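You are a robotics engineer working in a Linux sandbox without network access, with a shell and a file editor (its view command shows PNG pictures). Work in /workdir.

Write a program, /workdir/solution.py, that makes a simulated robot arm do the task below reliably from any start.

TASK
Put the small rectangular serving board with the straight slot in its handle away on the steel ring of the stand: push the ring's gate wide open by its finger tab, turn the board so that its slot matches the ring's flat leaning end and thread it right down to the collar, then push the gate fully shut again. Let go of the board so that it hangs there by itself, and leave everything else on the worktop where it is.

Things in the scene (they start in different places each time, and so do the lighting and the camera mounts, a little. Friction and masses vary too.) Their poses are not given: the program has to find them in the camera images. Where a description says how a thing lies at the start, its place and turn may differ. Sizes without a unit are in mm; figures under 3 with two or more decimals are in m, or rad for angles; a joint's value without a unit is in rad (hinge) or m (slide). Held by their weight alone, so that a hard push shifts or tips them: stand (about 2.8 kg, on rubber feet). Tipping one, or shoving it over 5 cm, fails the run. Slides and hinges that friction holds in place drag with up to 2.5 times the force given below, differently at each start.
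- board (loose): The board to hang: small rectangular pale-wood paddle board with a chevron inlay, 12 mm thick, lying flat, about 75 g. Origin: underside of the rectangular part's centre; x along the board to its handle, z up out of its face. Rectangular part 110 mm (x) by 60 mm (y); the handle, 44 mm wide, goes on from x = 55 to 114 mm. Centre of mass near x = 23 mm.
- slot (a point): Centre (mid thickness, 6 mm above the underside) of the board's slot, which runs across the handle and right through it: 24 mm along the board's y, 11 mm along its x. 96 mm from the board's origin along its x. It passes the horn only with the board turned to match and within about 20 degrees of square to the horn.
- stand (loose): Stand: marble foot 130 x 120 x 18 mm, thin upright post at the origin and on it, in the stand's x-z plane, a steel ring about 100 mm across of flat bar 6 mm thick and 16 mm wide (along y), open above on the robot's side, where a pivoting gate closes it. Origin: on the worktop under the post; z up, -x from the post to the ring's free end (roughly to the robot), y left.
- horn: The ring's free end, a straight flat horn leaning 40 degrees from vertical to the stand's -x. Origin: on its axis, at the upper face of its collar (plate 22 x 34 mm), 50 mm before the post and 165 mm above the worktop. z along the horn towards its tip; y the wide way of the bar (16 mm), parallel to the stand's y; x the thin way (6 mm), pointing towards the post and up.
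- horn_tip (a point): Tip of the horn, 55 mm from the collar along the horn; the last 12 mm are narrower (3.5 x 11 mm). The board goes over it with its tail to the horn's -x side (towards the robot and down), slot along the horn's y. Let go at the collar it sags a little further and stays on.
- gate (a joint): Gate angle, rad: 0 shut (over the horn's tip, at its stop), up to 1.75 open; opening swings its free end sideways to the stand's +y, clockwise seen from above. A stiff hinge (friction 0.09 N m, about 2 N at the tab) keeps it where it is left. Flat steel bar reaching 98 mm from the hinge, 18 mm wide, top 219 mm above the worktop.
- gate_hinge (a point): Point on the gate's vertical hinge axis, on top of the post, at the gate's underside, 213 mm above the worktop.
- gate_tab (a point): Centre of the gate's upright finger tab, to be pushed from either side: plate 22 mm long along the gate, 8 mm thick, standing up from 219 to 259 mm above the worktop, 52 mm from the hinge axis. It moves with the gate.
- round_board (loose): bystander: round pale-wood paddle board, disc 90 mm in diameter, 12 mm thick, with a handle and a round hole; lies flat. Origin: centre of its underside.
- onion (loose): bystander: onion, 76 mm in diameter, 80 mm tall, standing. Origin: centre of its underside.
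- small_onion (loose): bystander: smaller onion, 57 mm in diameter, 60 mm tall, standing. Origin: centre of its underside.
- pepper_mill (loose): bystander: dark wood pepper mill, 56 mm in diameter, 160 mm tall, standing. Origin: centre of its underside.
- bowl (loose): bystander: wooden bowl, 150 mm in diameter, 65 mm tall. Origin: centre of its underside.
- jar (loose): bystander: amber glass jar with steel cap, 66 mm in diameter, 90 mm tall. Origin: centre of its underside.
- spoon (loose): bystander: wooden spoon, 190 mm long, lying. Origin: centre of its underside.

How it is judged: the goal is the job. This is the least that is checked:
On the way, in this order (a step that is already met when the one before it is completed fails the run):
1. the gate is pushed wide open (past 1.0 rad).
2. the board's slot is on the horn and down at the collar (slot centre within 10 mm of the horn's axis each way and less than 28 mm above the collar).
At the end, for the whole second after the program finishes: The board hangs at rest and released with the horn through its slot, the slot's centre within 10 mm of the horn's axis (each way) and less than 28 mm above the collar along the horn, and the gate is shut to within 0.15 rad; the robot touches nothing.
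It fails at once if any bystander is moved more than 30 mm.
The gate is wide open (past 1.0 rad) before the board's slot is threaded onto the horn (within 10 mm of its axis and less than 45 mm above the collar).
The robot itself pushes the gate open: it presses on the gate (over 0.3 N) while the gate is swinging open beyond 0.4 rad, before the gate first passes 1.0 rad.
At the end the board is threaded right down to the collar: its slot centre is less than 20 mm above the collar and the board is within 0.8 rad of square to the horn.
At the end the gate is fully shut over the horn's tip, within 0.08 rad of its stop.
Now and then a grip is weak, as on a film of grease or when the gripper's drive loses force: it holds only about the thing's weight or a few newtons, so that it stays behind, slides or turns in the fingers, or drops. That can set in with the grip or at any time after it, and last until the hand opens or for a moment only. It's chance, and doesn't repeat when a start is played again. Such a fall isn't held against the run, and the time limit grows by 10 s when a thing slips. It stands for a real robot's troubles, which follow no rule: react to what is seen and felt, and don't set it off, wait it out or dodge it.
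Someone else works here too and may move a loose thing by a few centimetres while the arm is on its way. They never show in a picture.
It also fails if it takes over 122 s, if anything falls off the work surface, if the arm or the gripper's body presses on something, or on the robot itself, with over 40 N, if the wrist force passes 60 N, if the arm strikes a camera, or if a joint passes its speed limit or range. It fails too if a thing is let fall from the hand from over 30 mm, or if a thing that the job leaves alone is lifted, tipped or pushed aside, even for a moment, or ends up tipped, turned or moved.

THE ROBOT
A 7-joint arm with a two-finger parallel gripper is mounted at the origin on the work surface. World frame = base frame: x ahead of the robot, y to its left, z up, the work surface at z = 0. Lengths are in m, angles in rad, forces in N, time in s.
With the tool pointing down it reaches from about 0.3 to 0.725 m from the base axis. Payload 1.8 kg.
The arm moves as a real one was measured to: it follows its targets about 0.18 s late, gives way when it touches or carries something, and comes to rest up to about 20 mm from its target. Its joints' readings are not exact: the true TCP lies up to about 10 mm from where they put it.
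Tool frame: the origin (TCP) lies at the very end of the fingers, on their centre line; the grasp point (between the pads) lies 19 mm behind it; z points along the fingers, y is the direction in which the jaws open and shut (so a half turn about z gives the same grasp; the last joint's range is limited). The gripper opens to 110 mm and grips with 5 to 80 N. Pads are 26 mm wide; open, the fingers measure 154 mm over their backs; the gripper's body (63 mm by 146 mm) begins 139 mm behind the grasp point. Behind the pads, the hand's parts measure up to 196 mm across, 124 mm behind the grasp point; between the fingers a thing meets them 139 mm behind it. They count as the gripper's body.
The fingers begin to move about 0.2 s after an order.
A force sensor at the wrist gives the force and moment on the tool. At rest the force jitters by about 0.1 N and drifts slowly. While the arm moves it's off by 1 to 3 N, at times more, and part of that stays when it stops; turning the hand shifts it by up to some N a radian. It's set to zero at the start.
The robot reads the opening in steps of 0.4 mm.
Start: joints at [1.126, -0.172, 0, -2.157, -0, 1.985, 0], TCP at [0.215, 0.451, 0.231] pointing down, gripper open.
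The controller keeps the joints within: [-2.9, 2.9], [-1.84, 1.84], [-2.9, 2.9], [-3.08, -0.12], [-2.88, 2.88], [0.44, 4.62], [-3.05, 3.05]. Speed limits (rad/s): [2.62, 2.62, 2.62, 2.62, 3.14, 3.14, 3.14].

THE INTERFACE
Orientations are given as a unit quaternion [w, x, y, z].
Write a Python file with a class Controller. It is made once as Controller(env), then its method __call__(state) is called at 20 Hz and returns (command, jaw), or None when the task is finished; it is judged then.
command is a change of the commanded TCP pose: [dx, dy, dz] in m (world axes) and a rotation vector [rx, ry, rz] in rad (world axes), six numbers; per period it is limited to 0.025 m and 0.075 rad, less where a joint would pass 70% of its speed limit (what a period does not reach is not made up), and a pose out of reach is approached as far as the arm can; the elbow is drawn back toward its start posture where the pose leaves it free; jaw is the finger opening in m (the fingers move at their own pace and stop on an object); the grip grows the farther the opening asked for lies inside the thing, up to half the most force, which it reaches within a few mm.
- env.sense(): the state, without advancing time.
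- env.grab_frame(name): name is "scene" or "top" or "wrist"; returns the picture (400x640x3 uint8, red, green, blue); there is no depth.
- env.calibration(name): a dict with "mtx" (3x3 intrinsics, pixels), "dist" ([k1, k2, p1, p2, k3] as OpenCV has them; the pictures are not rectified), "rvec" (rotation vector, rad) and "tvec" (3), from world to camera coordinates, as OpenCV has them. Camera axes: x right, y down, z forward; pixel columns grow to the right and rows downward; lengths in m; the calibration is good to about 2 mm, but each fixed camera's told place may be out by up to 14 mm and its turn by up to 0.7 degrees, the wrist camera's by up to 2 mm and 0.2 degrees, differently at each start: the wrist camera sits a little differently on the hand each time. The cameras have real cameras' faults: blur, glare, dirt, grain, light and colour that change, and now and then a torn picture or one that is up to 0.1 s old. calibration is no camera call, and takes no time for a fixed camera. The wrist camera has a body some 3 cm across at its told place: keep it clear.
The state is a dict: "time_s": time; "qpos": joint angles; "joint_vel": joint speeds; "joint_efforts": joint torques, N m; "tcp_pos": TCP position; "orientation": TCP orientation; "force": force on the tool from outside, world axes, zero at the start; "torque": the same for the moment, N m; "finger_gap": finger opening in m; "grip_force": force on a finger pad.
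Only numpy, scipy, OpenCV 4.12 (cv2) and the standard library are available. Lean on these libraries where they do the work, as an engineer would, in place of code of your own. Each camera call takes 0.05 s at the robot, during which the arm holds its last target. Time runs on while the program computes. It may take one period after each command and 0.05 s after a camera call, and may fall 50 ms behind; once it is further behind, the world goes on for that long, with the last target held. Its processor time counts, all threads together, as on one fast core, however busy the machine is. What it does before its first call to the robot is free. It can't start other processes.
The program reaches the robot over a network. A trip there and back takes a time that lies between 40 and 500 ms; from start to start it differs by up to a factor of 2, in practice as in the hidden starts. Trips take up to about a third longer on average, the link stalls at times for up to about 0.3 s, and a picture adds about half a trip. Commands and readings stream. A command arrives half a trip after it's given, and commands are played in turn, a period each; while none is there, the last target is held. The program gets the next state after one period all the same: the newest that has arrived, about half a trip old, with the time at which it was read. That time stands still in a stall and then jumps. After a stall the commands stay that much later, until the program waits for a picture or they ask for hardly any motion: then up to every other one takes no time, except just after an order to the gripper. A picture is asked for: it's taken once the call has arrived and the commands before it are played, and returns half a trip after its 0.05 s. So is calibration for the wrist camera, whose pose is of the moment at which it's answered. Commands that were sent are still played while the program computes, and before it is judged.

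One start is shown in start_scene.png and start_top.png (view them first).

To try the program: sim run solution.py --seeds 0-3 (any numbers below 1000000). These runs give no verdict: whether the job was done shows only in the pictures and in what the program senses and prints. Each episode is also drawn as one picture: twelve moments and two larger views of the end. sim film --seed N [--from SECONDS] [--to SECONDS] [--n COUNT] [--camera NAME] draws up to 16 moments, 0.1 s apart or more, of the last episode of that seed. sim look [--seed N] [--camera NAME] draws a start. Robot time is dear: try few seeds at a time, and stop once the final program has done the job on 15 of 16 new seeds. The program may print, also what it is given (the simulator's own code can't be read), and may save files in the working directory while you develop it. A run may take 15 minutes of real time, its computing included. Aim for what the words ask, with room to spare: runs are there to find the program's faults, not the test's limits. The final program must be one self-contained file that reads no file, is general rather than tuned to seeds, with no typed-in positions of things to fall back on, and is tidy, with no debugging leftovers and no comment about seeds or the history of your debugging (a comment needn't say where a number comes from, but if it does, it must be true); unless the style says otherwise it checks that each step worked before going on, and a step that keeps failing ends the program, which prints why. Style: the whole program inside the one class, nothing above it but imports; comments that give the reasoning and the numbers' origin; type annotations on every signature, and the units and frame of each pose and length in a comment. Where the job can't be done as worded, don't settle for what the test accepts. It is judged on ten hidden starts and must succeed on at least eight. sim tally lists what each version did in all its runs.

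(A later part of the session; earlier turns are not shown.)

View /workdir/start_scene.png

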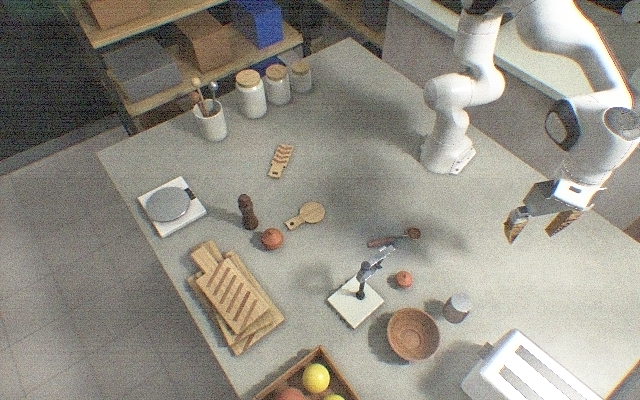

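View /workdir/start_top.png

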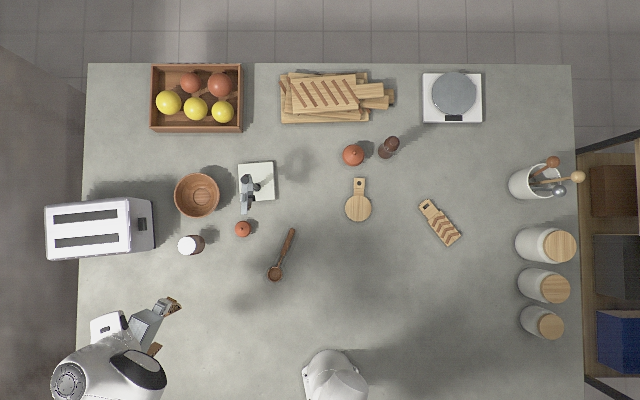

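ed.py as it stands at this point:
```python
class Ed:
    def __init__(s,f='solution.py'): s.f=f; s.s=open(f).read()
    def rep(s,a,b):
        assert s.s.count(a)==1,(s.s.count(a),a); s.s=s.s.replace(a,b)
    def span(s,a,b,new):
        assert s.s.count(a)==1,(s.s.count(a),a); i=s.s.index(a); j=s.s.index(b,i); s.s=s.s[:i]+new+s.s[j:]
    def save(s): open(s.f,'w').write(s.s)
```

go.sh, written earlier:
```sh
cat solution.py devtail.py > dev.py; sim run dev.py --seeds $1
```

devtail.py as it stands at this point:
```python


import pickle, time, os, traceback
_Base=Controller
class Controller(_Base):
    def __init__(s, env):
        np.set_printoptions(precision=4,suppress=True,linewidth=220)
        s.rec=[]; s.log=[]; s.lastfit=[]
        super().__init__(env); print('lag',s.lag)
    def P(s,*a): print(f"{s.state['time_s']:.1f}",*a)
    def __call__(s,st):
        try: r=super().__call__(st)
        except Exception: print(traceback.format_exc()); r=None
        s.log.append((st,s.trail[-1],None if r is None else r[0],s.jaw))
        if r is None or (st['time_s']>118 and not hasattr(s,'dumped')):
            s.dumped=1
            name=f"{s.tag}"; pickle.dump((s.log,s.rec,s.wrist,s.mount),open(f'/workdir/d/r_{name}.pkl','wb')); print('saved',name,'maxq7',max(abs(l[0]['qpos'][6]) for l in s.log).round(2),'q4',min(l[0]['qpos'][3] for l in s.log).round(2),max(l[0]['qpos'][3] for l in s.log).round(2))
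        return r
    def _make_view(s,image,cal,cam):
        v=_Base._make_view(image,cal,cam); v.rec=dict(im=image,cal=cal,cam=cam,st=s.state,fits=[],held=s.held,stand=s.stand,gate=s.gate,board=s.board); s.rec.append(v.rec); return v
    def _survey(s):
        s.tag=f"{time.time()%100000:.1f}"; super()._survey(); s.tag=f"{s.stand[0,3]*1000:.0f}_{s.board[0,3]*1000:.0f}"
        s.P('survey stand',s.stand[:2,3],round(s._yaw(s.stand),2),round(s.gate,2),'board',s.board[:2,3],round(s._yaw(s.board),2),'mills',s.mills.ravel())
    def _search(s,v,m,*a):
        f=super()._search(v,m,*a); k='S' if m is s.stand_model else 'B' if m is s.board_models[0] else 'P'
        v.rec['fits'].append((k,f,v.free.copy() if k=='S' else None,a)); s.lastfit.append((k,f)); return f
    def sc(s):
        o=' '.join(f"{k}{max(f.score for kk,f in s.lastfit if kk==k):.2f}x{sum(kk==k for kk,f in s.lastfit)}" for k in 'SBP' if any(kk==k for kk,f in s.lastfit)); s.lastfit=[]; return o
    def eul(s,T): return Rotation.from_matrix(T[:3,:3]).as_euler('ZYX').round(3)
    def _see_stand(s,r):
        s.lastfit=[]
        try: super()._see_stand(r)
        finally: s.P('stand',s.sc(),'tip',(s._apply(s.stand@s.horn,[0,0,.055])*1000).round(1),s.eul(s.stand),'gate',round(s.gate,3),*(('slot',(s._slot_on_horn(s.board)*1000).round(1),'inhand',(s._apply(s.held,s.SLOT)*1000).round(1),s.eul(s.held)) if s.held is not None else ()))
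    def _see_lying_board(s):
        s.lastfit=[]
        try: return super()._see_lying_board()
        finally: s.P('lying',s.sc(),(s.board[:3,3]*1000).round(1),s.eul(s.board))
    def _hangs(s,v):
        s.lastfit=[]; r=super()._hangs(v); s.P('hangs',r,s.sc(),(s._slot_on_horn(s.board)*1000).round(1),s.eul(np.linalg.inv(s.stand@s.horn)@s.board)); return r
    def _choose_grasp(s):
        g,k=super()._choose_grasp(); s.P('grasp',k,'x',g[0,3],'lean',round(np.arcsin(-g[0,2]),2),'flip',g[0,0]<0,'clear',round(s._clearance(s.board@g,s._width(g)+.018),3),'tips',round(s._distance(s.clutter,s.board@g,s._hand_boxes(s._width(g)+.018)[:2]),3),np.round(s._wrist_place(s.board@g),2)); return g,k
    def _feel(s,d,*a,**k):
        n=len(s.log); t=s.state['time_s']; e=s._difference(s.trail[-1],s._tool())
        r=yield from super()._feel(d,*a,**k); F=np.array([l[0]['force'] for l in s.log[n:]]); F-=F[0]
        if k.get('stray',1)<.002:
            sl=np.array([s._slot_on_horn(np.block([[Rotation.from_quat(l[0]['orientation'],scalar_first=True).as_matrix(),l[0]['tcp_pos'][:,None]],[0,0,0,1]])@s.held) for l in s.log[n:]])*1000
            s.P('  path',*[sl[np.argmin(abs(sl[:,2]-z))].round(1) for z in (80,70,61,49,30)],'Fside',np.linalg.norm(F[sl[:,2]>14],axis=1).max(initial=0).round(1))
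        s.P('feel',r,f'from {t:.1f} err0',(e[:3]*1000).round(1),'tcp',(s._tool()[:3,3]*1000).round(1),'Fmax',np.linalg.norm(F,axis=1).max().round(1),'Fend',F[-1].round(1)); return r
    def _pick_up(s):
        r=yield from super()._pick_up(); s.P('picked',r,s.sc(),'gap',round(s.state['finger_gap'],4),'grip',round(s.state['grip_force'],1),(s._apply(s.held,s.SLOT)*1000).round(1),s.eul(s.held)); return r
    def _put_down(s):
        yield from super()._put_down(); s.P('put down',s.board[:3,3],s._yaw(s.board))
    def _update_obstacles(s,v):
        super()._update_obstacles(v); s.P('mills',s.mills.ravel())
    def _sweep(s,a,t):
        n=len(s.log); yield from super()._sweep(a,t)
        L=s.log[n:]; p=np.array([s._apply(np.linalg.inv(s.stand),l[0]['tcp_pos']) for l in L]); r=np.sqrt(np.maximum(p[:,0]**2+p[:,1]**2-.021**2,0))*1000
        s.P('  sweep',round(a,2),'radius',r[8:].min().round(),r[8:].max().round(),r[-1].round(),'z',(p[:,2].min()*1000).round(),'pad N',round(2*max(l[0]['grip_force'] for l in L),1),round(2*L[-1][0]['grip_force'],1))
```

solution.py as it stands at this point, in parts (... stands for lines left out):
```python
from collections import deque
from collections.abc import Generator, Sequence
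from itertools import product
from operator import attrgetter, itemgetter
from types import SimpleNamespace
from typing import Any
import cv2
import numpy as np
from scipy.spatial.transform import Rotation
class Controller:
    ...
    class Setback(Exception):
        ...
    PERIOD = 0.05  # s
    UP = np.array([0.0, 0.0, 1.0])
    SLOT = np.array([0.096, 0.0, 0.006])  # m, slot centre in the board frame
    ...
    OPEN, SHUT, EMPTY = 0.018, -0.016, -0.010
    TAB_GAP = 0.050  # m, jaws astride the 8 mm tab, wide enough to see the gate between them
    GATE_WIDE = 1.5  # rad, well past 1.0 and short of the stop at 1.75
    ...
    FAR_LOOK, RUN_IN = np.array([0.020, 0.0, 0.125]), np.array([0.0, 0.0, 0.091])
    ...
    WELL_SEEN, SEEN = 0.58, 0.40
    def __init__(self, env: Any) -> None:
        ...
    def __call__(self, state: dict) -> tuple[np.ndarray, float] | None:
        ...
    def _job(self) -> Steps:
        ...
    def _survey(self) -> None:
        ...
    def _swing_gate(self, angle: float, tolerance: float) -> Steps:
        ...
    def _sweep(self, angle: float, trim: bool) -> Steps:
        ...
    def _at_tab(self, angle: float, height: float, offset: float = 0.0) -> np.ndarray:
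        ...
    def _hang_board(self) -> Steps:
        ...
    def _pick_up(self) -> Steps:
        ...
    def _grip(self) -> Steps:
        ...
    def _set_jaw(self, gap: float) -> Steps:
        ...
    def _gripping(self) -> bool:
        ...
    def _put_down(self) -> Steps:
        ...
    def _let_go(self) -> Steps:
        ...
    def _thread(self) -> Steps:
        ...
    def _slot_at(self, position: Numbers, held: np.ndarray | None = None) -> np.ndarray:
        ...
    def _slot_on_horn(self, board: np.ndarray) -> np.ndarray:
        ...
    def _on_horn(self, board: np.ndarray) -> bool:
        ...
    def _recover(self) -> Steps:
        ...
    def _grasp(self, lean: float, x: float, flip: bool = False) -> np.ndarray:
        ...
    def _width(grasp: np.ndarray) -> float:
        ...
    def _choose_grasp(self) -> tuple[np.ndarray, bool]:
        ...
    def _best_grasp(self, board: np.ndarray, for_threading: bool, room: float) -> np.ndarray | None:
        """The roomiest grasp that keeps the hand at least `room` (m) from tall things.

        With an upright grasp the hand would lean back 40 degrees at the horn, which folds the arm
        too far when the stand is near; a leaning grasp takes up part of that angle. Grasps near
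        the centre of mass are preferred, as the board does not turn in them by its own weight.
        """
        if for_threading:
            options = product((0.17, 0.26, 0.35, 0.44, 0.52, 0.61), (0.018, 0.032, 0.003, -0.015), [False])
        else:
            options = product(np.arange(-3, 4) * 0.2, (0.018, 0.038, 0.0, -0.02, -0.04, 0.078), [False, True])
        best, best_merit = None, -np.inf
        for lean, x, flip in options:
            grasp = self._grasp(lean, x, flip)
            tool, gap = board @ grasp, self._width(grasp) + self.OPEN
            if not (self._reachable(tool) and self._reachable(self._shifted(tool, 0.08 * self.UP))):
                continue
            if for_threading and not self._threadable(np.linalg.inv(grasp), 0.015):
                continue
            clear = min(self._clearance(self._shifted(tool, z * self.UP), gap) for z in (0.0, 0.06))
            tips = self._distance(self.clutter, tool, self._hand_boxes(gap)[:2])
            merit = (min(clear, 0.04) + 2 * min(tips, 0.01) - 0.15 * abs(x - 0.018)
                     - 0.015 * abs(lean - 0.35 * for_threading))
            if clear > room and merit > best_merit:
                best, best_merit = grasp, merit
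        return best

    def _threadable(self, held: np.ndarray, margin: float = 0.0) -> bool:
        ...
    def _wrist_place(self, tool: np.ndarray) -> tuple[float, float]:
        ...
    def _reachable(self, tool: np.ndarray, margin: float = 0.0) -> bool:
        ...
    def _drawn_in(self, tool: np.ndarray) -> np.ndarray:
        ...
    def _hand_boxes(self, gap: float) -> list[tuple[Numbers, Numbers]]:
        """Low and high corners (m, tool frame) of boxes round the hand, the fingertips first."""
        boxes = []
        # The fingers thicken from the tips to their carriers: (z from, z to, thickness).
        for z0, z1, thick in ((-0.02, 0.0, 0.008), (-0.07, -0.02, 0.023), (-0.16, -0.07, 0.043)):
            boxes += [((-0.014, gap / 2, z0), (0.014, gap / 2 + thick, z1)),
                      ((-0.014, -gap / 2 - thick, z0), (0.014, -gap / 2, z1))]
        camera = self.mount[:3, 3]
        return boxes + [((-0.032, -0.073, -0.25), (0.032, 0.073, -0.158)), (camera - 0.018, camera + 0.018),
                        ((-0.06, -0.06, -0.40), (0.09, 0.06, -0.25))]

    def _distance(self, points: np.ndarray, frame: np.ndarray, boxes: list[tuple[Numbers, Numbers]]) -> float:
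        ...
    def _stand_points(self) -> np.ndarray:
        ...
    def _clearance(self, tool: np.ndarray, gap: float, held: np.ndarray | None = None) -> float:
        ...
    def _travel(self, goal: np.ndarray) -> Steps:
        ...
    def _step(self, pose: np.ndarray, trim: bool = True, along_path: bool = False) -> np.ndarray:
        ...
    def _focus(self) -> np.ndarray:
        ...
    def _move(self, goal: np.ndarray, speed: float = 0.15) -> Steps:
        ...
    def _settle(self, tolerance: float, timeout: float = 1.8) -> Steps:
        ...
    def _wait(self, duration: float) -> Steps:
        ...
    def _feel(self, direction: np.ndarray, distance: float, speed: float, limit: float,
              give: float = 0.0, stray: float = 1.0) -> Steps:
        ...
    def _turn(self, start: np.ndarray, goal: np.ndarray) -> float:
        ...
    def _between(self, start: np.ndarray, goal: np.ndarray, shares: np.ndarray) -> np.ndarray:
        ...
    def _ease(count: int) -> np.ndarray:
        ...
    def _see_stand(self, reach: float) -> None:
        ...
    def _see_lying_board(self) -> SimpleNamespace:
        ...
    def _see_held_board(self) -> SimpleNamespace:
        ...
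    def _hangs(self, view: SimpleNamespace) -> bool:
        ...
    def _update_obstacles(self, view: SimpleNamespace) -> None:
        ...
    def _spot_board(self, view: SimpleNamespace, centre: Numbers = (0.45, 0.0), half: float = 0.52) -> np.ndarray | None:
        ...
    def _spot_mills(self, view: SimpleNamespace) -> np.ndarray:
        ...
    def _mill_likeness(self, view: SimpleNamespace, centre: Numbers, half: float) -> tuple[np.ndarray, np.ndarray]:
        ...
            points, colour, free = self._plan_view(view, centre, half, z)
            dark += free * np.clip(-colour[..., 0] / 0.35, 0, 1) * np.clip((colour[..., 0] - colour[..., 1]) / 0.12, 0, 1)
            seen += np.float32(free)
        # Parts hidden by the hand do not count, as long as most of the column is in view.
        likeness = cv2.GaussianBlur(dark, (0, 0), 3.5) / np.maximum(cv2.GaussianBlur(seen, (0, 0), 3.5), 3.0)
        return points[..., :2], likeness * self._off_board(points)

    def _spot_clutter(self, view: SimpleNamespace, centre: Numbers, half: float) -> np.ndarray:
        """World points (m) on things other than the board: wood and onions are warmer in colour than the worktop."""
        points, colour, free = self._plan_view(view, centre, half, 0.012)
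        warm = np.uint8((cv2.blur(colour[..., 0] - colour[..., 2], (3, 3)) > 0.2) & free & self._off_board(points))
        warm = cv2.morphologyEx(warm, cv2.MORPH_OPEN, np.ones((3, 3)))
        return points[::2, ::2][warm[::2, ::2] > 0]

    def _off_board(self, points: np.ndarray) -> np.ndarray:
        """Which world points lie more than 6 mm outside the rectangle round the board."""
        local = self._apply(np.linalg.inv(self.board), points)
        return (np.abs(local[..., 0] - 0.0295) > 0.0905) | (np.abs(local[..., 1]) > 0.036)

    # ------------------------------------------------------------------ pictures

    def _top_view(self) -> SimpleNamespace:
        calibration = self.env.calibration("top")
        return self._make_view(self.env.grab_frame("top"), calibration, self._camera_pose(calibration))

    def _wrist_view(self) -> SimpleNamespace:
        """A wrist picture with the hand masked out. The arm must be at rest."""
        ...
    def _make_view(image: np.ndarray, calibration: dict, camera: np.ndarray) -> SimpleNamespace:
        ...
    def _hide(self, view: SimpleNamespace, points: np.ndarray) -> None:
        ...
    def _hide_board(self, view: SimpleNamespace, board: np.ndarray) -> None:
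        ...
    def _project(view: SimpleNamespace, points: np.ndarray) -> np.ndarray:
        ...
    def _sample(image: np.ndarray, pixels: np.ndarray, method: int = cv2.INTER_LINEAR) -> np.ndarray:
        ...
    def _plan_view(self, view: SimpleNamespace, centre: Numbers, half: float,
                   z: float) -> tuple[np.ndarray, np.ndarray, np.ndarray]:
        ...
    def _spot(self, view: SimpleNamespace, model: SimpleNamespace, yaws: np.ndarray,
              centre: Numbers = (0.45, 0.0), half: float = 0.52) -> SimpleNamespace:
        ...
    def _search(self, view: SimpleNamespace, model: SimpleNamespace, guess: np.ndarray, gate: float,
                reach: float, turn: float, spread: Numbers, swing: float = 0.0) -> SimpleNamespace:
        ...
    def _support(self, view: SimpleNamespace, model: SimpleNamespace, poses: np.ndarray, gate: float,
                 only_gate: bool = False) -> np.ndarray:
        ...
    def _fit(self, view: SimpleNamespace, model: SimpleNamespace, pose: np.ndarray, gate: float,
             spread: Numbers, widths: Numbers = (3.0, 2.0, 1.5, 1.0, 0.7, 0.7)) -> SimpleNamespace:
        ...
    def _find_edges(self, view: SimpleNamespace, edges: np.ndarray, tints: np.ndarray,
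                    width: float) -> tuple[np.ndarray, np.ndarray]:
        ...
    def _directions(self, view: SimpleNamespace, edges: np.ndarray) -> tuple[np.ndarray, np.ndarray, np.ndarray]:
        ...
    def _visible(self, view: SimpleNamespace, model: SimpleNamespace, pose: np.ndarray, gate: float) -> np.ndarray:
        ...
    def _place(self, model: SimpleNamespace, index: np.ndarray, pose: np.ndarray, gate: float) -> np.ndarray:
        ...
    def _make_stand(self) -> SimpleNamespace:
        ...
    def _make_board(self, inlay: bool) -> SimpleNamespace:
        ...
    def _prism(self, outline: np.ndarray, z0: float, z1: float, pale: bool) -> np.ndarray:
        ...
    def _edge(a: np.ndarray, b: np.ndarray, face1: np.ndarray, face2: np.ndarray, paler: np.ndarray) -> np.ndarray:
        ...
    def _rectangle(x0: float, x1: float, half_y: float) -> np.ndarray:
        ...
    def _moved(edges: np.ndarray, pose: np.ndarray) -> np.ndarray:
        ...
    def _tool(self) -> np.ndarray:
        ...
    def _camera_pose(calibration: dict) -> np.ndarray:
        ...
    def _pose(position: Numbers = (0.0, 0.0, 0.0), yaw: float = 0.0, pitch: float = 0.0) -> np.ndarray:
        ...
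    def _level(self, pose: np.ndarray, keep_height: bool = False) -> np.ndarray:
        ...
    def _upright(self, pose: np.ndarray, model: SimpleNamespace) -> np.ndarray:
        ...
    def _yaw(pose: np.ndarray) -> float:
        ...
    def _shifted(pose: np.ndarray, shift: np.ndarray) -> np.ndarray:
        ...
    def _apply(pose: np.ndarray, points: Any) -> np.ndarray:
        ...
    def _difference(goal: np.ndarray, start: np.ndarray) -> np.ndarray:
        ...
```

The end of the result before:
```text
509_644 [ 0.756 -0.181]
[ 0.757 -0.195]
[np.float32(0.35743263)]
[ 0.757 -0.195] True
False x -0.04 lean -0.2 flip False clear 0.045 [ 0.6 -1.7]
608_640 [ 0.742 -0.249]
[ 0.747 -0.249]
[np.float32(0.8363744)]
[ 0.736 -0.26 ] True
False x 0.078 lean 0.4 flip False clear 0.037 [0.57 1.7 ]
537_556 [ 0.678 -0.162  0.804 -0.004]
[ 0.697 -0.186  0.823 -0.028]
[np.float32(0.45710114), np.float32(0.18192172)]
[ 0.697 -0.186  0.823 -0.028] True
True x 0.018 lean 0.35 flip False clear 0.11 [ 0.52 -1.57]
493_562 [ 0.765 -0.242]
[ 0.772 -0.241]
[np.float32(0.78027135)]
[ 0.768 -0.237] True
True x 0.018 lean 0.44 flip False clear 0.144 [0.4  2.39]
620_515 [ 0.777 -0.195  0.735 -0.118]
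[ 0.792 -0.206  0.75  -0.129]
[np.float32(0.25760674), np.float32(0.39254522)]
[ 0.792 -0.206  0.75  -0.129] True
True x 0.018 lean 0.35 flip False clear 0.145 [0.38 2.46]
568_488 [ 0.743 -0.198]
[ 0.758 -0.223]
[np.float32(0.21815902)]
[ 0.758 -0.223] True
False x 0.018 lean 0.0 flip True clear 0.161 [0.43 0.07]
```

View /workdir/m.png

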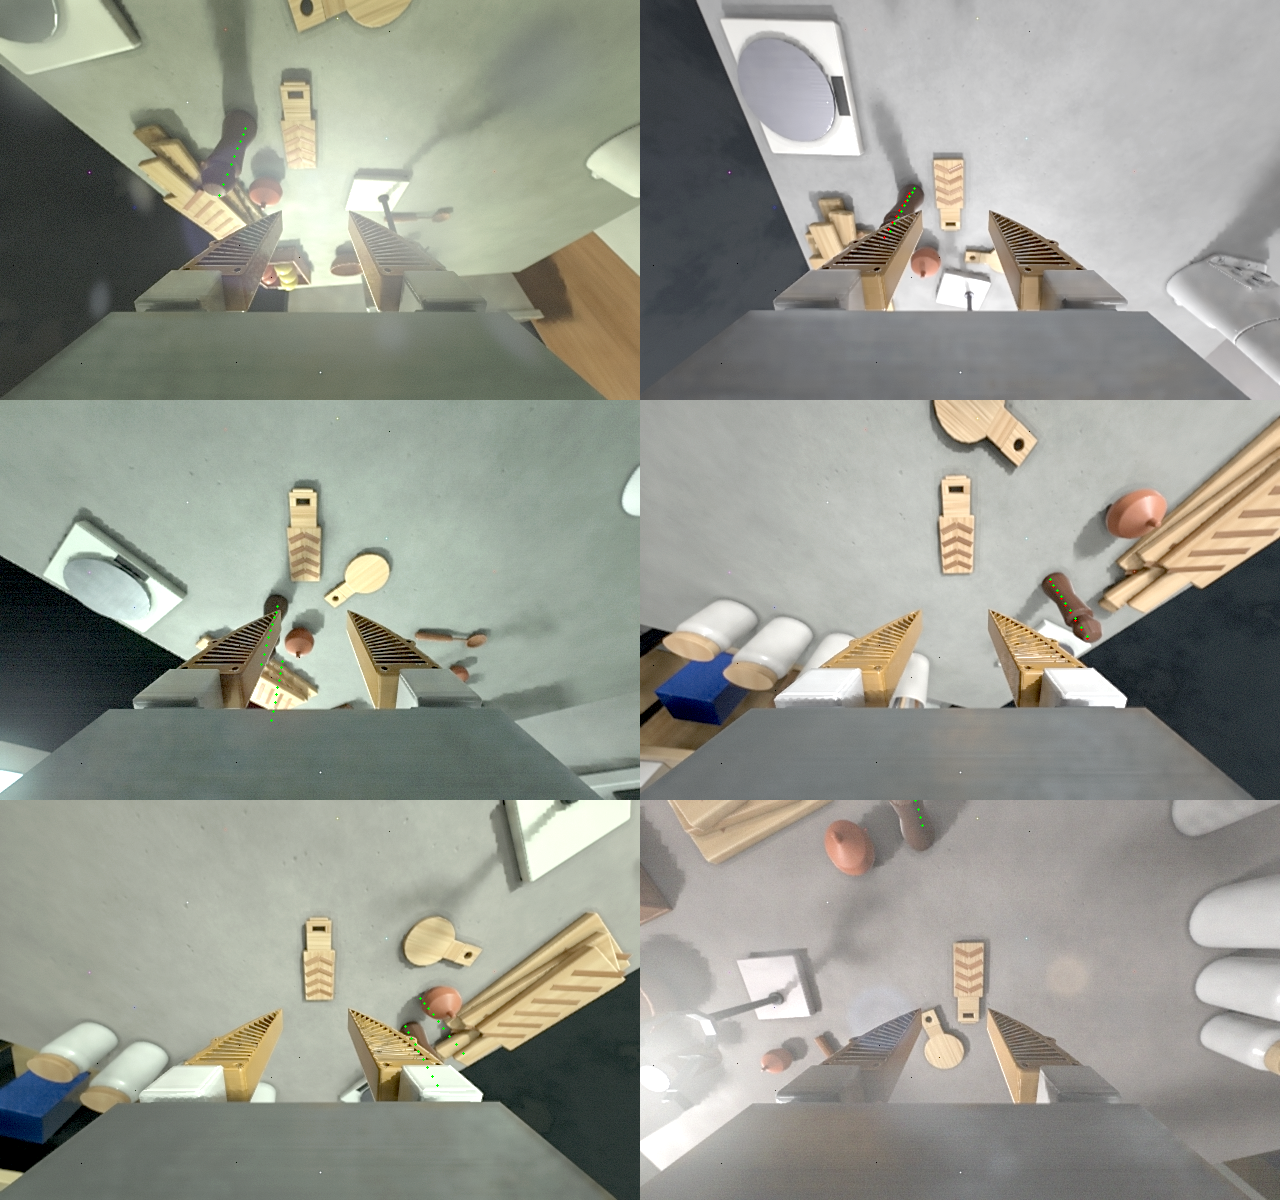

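```bash
cd /workdir; python3 - <<'E'
from ed import Ed
e=Ed()
e.span("    def _spot_clutter","    def _off_board",'''    def _spot_clutter(self, view: SimpleNamespace, centre: Numbers, half: float) -> np.ndarray:
        """World points (m) on things other than the board, in the given square (m, world).

        Wood has more red than blue, compared with the worktop, and is taken to lie flat. Onions
        have far more red than green too, and are taken to be widest 40 mm up and to reach 70 mm.
        """
        found = []
        for heights, channel, least in (((0.012,), 2, 0.2), ((0.04, 0.07), 1, 0.35)):
            points, colour, free = self._plan_view(view, centre, half, heights[0])
            mask = (cv2.blur(colour[..., 0] - colour[..., channel], (3, 3)) > least) & free & self._off_board(points)
            mask = cv2.morphologyEx(np.uint8(mask), cv2.MORPH_OPEN, np.ones((3, 3)))
            found += [points[::2, ::2][mask[::2, ::2] > 0] * [1, 1, 0] + z * self.UP for z in heights]
        return np.vstack(found)

''')
e.rep("tips = self._distance(self.clutter, tool, self._hand_boxes(gap)[:2])","fingers = self._distance(nearby, tool, self._hand_boxes(gap)[:6])")
e.rep("2 * min(tips, 0.01)","4 * min(fingers, 0.01)")
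e.rep("        best, best_merit = None, -np.inf\n","        nearby = self.clutter[np.linalg.norm(self.clutter - board[:3, 3], axis=1) < 0.22]\n        best, best_merit = None, -np.inf\n")
e.rep("the fingertips first","the fingers' six first")
e.save()
d=Ed('devtail.py'); d.s=d.s.replace("+.018)[:2]","+.018)[:6]"); d.save()
E
sh go.sh 18,23,13,11
```

```text
seed 18: ran (90.69 s, 4.03 s of it while the program computed)
  peaks (forces smoothed over 0.04 s; joint_speed as a share of its limit): {'wrist_N': 6.27, 'joint_speed': 0.54}; upsets: ['board was moved 35 mm at 17.3 s']
  printed:
    lag 8
    0.6 survey stand [0.5092 0.0587] -0.25 0.02 board [ 0.644  -0.1392] -1.74 mills [ 0.756  -0.1812]
    6.2 stand S0.81x1 tip [426.4  63.4 204.9] [-0.255 -0.016 -0.003] gate 0.037
    9.3 feel False from 7.8 err0 [ 1.3  0.6 -2.3] tcp [454.9  58.1 231.5] Fmax 1.0 Fend [0.4 0.3 0.5]
    13.8   sweep 1.38 radius 51.0 58.0 54.0 z 229.0 pad N 3.8 3.1
    14.1 stand S0.81x1 tip [426.8  64.9 205.3] [-0.25  -0.015 -0.004] gate 1.382
    15.1 grasp True x 0.032 lean 0.61 flip False clear 0.025 tips 0.059 [ 0.63 -1.18]
    18.6 lying B0.59x1 P0.73x1 [ 670.4 -142.4   -7.4] [-1.752  0.     0.   ]
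    18.6 mills [ 0.7565 -0.1959]
    18.6 grasp False x -0.04 lean -0.2 flip False clear 0.047 tips 0.072 [ 0.6 -1.7]
    23.1 lying B0.73x1 P0.86x1 [ 675.1 -140.    -0.5] [-1.736  0.     0.   ]
    26.7 feel True from 23.4 err0 [5.8 3.1 1.7] tcp [ 684.3 -100.8    4.3] Fmax 4.3 Fend [-1.  -0.2  0.9]
    30.0 picked False B0.75x4 gap 0.0573 grip 40.0 [133.9   3.1  24.5] [ 0.015 -0.175 -3.138]
    36.2 feel True from 33.8 err0 [ 1.6 -2.8 -1.2] tcp [ 562.6 -177.7    4.1] Fmax 5.9 Fend [-0.4  0.8  3.1]
    38.3 put down [ 0.5266 -0.1955 -0.    ] -2.6537103709000114
    38.3 grasp True x 0.018 lean 0.44 flip False clear 0.19 tips 0.023 [ 0.38 -2.03]
    41.3 lying B0.71x1 P0.76x1 [ 525.  -197.1   -2.8] [-2.666  0.     0.   ]
    41.3 mills [ 0.7565 -0.1959]
    41.3 grasp True x 0.018 lean 0.44 flip False clear 0.192 tips 0.032 [ 0.38 -2.04]
    44.5 lying B0.64x1 P0.72x1 [ 523.8 -193.3   -1.1] [-2.661  0.     0.   ]
    47.8 feel True from 44.8 err0 [-1.1  3.9 -2.8] tcp [ 510.4 -202.6    3.9] Fmax 6.4 Fend [-1.1  0.3  2.2]
    50.5 picked True B0.56x23 gap 0.0573 grip 40.0 [ 71.    0.7 -34.9] [ 0.001  0.46  -3.134]
    56.4 stand S0.80x1 B0.56x23 tip [427.6  68.7 208.8] [-0.241 -0.004 -0.004] gate 1.385 slot [ 13.9  -5.9 121.3] inhand [ 70.6   0.7 -35.9] [-0.007  0.462 -3.138]
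    59.4 stand S0.80x1 B0.56x23 tip [427.1  69.6 209. ] [-0.241 -0.003 -0.003] gate 1.383 slot [-0.  -0.6 89.8] inhand [ 70.6   0.7 -36.5] [-0.008  0.463 -3.14 ]
    65.9   path [-0.4  1.  80.1] [-1.2  1.9 70.1] [ 0.   0.2 61. ] [-0.2 -0.1 49.4] [-1.6 -0.7 30.3] Fside 1.0
    65.9 feel True from 59.8 err0 [0.1 0.7 0.1] tcp [402.   77.4 117.7] Fmax 5.0 Fend [-4.6  1.7  1. ]
    66.4 stand S0.74x1 B0.51x23 tip [427.3  71.9 206.7] [-0.243 -0.003 -0.009] gate 1.383 slot [ 1.1 -1.6  8.2] inhand [ 68.1   0.6 -39. ] [-0.007  0.522 -3.134]
    69.8 hangs False B0.39x10 [ -82.5   -0.3 -138.1] [-0.002  0.702  0.007]
    Setback at 70 s: the board is not seen hanging at the collar.
    72.3 hangs True B0.69x10 [-2.  -4.1  7.8] [-0.    -0.378  0.009]
    75.9 stand S0.78x1 tip [427.4  64.9 205.4] [-0.252 -0.011 -0.003] gate 1.366
    78.6 feel False from 77.0 err0 [ 1.4 -2.1 -3.9] tcp [510.7  99.5 229.6] Fmax 1.1 Fend [-0.2 -0.1 -0.6]
    82.8   sweep -1.29 radius 51.0 55.0 55.0 z 228.0 pad N 3.6 3.3
    83.1 stand S0.88x1 tip [425.4  64.  206.1] [-0.248 -0.015 -0.008] gate 0.099
    84.5   sweep -0.13 radius 53.0 53.0 53.0 z 231.0 pad N 5.5 5.5
    84.8 stand S0.86x1 tip [424.8  62.6 204.7] [-0.247 -0.016 -0.001] gate -0.005
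    88.2 stand S0.83x1 tip [427.   66.1 207.7] [-0.247 -0.011 -0.004] gate 0.004
    88.6 hangs False B0.38x10 [ -67.8    3.1 -152.6] [0.025 0.709 0.02 ]
    89.1 hangs False B0.38x10 [ -67.8    3.1 -152.6] [0.025 0.709 0.02 ]
    Stopped: the board is not seen at the collar after the gate was shut.
    saved 509_644 maxq7 2.44 q4 -2.87 -1.18
seed 23: ran (110.6 s, 3.38 s of it while the program computed)
  peaks (forces smoothed over 0.04 s; joint_speed as a share of its limit): {'wrist_N': 6.71, 'joint_speed': 0.57}; upsets: ['board was moved 27 mm at 16.9 s']
  printed:
    lag 10
    1.1 survey stand [0.6075 0.0544] -0.24 0.11 board [ 0.6401 -0.287 ] 1.6 mills [ 0.7416 -0.2485]
    5.4 stand S0.83x1 tip [529.8  73.5 209.1] [-0.234 -0.007 -0.012] gate 0.097
    8.3 feel False from 6.6 err0 [ 3.4 -0.9  0.4] tcp [563.   72.4 239.6] Fmax 1.1 Fend [ 0.2  1.  -0.4]
    12.6   sweep 1.32 radius 49.0 60.0 52.0 z 229.0 pad N 4.0 3.3
    13.3 stand S0.85x1 tip [529.6  73.3 208.2] [-0.232 -0.01  -0.006] gate 1.531
    14.3 grasp False x -0.04 lean -0.2 flip False clear 0.051 tips 0.065 [0.67 2.15]
    19.8 lying B0.85x1 P0.86x1 [ 663.5 -275.9   -6. ] [1.608 0.    0.   ]
    19.8 mills [ 0.7396 -0.2491]
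    19.8 grasp False x -0.04 lean -0.2 flip False clear 0.028 tips 0.049 [0.68 2.13]
    23.7 lying B0.85x1 P0.88x1 [ 663.8 -270.6   -4.1] [1.611 0.    0.   ]
    27.0 feel True from 24.0 err0 [-0.6  5.6 -0.4] tcp [ 664.  -310.1    1.3] Fmax 6.3 Fend [-1.6  1.2  3.2]
    Setback at 29 s: the board has slipped out of the fingers.
    31.8 hangs False B0.00x10 [   7.4 -210.2 -219.2] [ 1.776 -0.18   0.688]
    36.4 grasp False x 0.078 lean 0.4 flip False clear 0.029 tips 0.04 [0.57 1.79]
    41.1 lying B0.76x1 P0.73x1 [ 681.2 -277.4    0.8] [1.693 0.    0.   ]
    41.1 mills [ 0.7606 -0.2666]
    41.1 grasp False x 0.078 lean 0.2 flip False clear 0.045 tips 0.025 [0.59 1.89]
    43.9 lying B0.72x1 P0.72x1 [ 679.8 -271.6    1.8] [1.694 0.    0.   ]
    47.5 feel True from 44.2 err0 [-2.7  6.4 -7.4] tcp [ 671.  -194.4    2. ] Fmax 5.8 Fend [-1.8  0.9  4.1]
    50.3 picked False B0.65x4 gap 0.0398 grip 40.3 [ 19.    0.5 -10.6] [ 0.001  0.197 -3.14 ]
    56.5 feel True from 54.2 err0 [-2.5 -0.5 -1. ] tcp [ 624.3 -292.8    2.3] Fmax 7.5 Fend [-1.1  0.8  3. ]
    58.9 put down [ 0.6328 -0.3676  0.    ] 1.6776906413126107
    58.9 grasp True x 0.003 lean 0.17 flip False clear 0.042 tips 0.072 [0.61 2.13]
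    62.1 lying B0.80x1 P0.85x1 [ 630.2 -374.5    1. ] [1.664 0.    0.   ]
    62.1 mills [ 0.7431 -0.2456]
    62.1 grasp True x 0.003 lean 0.17 flip False clear 0.049 tips 0.086 [0.61 2.13]
    65.5 lying B0.76x1 P0.82x1 [ 630.6 -370.3    1.3] [1.671 0.    0.   ]
    69.0 feel True from 65.7 err0 [-2.7  5.7 -7.7] tcp [ 629.9 -365.6    2.2] Fmax 6.6 Fend [-2.2  1.   2.6]
    73.0 picked True B0.74x4 gap 0.0558 grip 40.0 [ 92.5  -0.1 -20.8] [-0.01   0.16  -3.135]
    77.8 stand S0.81x1 B0.75x4 tip [529.6  80.3 209.1] [-0.2   -0.002 -0.003] gate 1.534 slot [ 19.4  -6.2 126.2] inhand [ 92.4  -0.3 -19.1] [-0.011  0.149 -3.127]
    80.9 stand S0.74x1 B0.77x4 tip [530.3  83.7 209.7] [-0.226 -0.009 -0.006] gate 1.506 slot [ 0.3 -4.8 89.4] inhand [ 92.4  -0.  -19.3] [-0.008  0.149 -3.12 ]
    87.0   path [-0.3 -1.7 80.4] [-0.1 -0.6 70.3] [ 0.4  0.1 60.8] [ 0.1 -0.5 48.9] [ 0.3 -0.2 29.9] Fside 1.1
    87.0 feel True from 81.2 err0 [ 1.7  5.8 -0.9] tcp [500.5  91.  101.4] Fmax 5.5 Fend [-5.3 -0.6  1.5]
    87.7 stand S0.76x1 B0.67x4 tip [528.5  84.7 211.2] [-0.222  0.01   0.   ] gate 1.519 slot [0.5 2.  7. ] inhand [ 90.2   0.3 -27.2] [-0.01   0.244 -3.139]
    90.8 hangs True B0.75x10 [-2.   0.2  8.8] [ 0.022 -0.401 -0.008]
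    95.2 stand S0.81x1 tip [530.1  73.3 207.4] [-0.237 -0.008 -0.005] gate 1.527
    98.2 feel False from 96.5 err0 [ 1.  -2.6 -1.9] tcp [620.9 107.2 229.8] Fmax 0.7 Fend [-0.2 -0.5 -0. ]
    102.7   sweep -1.45 radius 52.0 57.0 53.0 z 230.0 pad N 3.2 2.7
    103.3 stand S0.86x1 tip [529.3  73.3 208.1] [-0.23  -0.008 -0.012] gate 0.067
    104.5   sweep -0.1 radius 52.0 53.0 52.0 z 230.0 pad N 4.0 3.8
    105.1 stand S0.85x1 tip [529.2  73.2 208.1] [-0.229 -0.008 -0.013] gate -0.008
    108.5 stand S0.79x1 tip [531.   74.9 207.8] [-0.227 -0.006 -0.007] gate 0.008
    109.0 hangs True B0.74x10 [-2.   3.3  9.6] [ 0.015 -0.381 -0.008]
    Done: the board hangs at the collar and the gate is shut.
    saved 607_640 maxq7 2.17 q4 -2.95 -0.94
seed 13: ran (69.94 s, 1.81 s of it while the program computed)
  peaks (forces smoothed over 0.04 s; joint_speed as a share of its limit): {'wrist_N': 7.69, 'joint_speed': 0.54}; upsets: ['board was moved 32 mm at 17.0 s']
  printed:
    lag 9
    0.9 survey stand [0.6706 0.2304] -0.14 0.07 board [ 0.6047 -0.2411] 1.13 mills [ 0.7237 -0.1851]
    5.3 stand S0.89x1 tip [580.6 221.1 206.4] [-0.145 -0.015 -0.012] gate 0.045
    8.5 feel False from 6.8 err0 [ 3.  -2.  -1.7] tcp [610.4 220.  231.3] Fmax 1.3 Fend [ 0.6  0.2 -0. ]
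    12.9   sweep 1.38 radius 46.0 60.0 49.0 z 228.0 pad N 3.9 2.2
    13.5 stand S0.84x1 tip [577.  223.3 205.7] [-0.143 -0.016 -0.011] gate 1.516
    14.3 grasp True x -0.015 lean 0.17 flip False clear 0.032 tips 0.093 [0.57 1.47]
    18.9 lying B0.83x1 P0.86x1 [ 576.9 -289.7    0.7] [1.139 0.    0.   ]
    18.9 mills [ 0.7185 -0.2043]
    18.9 grasp True x 0.003 lean 0.17 flip False clear 0.05 tips 0.095 [0.56 1.51]
    22.6 lying B0.76x1 P0.81x1 [ 575.9 -284.9    0.1] [1.148 0.    0.   ]
    26.0 feel True from 22.9 err0 [ 2.2  3.8 -5.1] tcp [ 576.1 -281.6    1.5] Fmax 7.4 Fend [-1.8  1.1  7.1]
    29.7 picked True B0.78x4 gap 0.0573 grip 40.0 [ 91.8   1.  -21.6] [-0.008  0.182  3.132]
    35.5 stand S0.79x1 B0.76x4 tip [579.  231.1 210.6] [-0.135 -0.    -0.004] gate 1.507 slot [ 11.6  -6.3 118.8] inhand [ 91.4   1.1 -19.2] [-0.004  0.168 -3.138]
    38.8 stand S0.81x1 B0.76x4 tip [578.  231.2 210.2] [-0.138 -0.002 -0.002] gate 1.507 slot [ 1.7  0.5 91.2] inhand [ 91.3   1.  -20.3] [-0.009  0.176  3.131]
    45.7   path [-2.6 -1.6 80.2] [ 0.6  0.6 70.1] [ 0.9  0.1 60.6] [-0.3 -0.5 48.5] [ 0.   0.4 30.3] Fside 1.0
    45.7 feel True from 39.0 err0 [-1.4  0.4 -0.9] tcp [544.6 238.2 104.8] Fmax 4.3 Fend [-3.4 -0.1  2.3]
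    46.5 stand S0.80x1 B0.75x4 tip [577.2 230.9 209.3] [-0.137  0.004 -0.004] gate 1.504 slot [0.  3.4 7.8] inhand [ 89.3   1.3 -25.6] [-0.005  0.25   3.132]
    50.0 hangs True B0.73x10 [-2.   2.7  5.6] [ 0.011 -0.392 -0.007]
    54.4 stand S0.83x1 tip [578.5 222.5 206.6] [-0.148 -0.015 -0.012] gate 1.512
    57.2 feel False from 55.6 err0 [ 1.3 -2.5  0.6] tcp [665.7 264.7 230.6] Fmax 1.3 Fend [-0.3  0.2  0.5]
    61.7   sweep -1.43 radius 53.0 56.0 53.0 z 232.0 pad N 3.5 1.7
    62.2 stand S0.86x1 tip [579.2 221.7 205.4] [-0.141 -0.018 -0.012] gate 0.074
    63.5   sweep -0.1 radius 52.0 53.0 52.0 z 232.0 pad N 3.0 2.9
    63.9 stand S0.87x1 tip [579.6 221.8 206.1] [-0.143 -0.017 -0.011] gate 0.004
    67.9 stand S0.77x1 tip [580.9 223.3 208.3] [-0.14  -0.016 -0.007] gate 0.013
    68.3 hangs True B0.68x10 [-2.   4.8  9.4] [ 0.017 -0.386 -0.021]
    Done: the board hangs at the collar and the gate is shut.
    saved 671_605 maxq7 2.04 q4 -2.63 -0.89
seed 11: ran (62.18 s, 2.36 s of it while the program computed)
  peaks (forces smoothed over 0.04 s; joint_speed as a share of its limit): {'wrist_N': 5.89, 'joint_speed': 0.64}
  printed:
    lag 8
    0.7 survey stand [0.5651 0.1858] -0.28 0.06 board [ 0.5801 -0.0246] -1.27 mills [ 0.8216 -0.1051]
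    6.2 stand S0.87x1 tip [505.2 200.5 205. ] [-0.283 -0.014 -0.006] gate 0.048
    9.0 feel False from 7.4 err0 [ 2.2 -2.4  0.5] tcp [534.2 195.9 231.9] Fmax 1.2 Fend [ 0.4 -0.2 -0. ]
    13.4   sweep 1.37 radius 52.0 58.0 54.0 z 230.0 pad N 4.7 4.1
    13.8 stand S0.82x1 tip [505.2 202.2 203.9] [-0.284 -0.013 -0.003] gate 1.381
    14.7 grasp True x 0.018 lean 0.35 flip False clear 0.111 tips 0.027 [ 0.58 -1.02]
    17.6 lying B0.85x1 P0.84x1 [595.7 -35.6  -1.7] [-1.273  0.     0.   ]
    17.6 mills [ 0.8434 -0.1123]
    17.6 grasp True x 0.003 lean 0.35 flip False clear 0.122 tips 0.013 [ 0.56 -1.04]
    20.5 lying B0.83x1 P0.87x1 [595.2 -33.5  -2.3] [-1.267  0.     0.   ]
    23.4 feel True from 20.8 err0 [-4.2  1.3 -9.8] tcp [596.3 -36.6   1.6] Fmax 4.6 Fend [-1.2 -0.   2.6]
    26.0 picked True B0.79x4 gap 0.0573 grip 40.0 [ 84.9   0.9 -33.4] [-0.004  0.37  -3.139]
    30.7 stand S0.83x1 B0.77x4 tip [505.8 208.3 209.2] [-0.277 -0.004 -0.001] gate 1.384 slot [ 14.6  -6.6 120.4] inhand [ 85.    0.7 -34.9] [-0.006  0.369  3.14 ]
    32.7 stand S0.80x1 B0.76x4 tip [503.9 207.9 208.5] [-0.276 -0.004 -0.001] gate 1.386 slot [ 3.4  1.  94.4] inhand [ 84.9   0.9 -36. ] [-0.003  0.377 -3.138]
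    39.4   path [-1.6 -0.4 80.1] [-0.9 -1.1 69.7] [-0.7 -0.4 61.1] [-0.   0.4 48.6] [-0.4  0.6 29.6] Fside 1.0
    39.4 feel True from 33.0 err0 [-2.9 -0.4 -2. ] tcp [471.8 220.3 108. ] Fmax 3.5 Fend [-2.3  0.8  2.3]
    40.0 stand S0.75x1 B0.71x4 tip [504.3 208.4 207.2] [-0.274  0.001 -0.005] gate 1.382 slot [1.3 1.5 8. ] inhand [ 82.7   1.1 -39.1] [ 0.     0.427 -3.133]
    43.3 hangs True B0.79x10 [-2.   0.8  8.2] [ 0.022 -0.413 -0.013]
    47.6 stand S0.83x1 tip [505.7 202.1 204.4] [-0.285 -0.013 -0.003] gate 1.385
    50.3 feel False from 48.8 err0 [ 0.3 -0.6 -1.1] tcp [590.7 232.5 227.1] Fmax 1.1 Fend [ 0.2 -0.1 -0.3]
    54.6   sweep -1.31 radius 50.0 55.0 54.0 z 230.0 pad N 3.8 3.3
    55.0 stand S0.88x1 tip [503.3 201.4 204. ] [-0.282 -0.015 -0.007] gate 0.114
    56.4   sweep -0.14 radius 50.0 51.0 50.0 z 233.0 pad N 3.7 3.7
    56.8 stand S0.88x1 tip [503.5 201.  203.8] [-0.282 -0.015 -0.008] gate 0.009
    60.2 stand S0.77x1 tip [505.8 202.9 206.3] [-0.283 -0.012 -0.   ] gate 0.014
    60.6 hangs True B0.70x10 [-2.   2.2  9.2] [ 0.026 -0.399 -0.011]
    Done: the board hangs at the collar and the gate is shut.
    saved 565_580 maxq7 2.14 q4 -2.58 -1.45
seed 11 drawn, picture: /workdir/pics/film_16_11.png
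seed 13 drawn, picture: /workdir/pics/film_16_13.png
seed 18 drawn, picture: /workdir/pics/film_16_18.png
seed 23 drawn, picture: /workdir/pics/film_16_23.png
4 run
```

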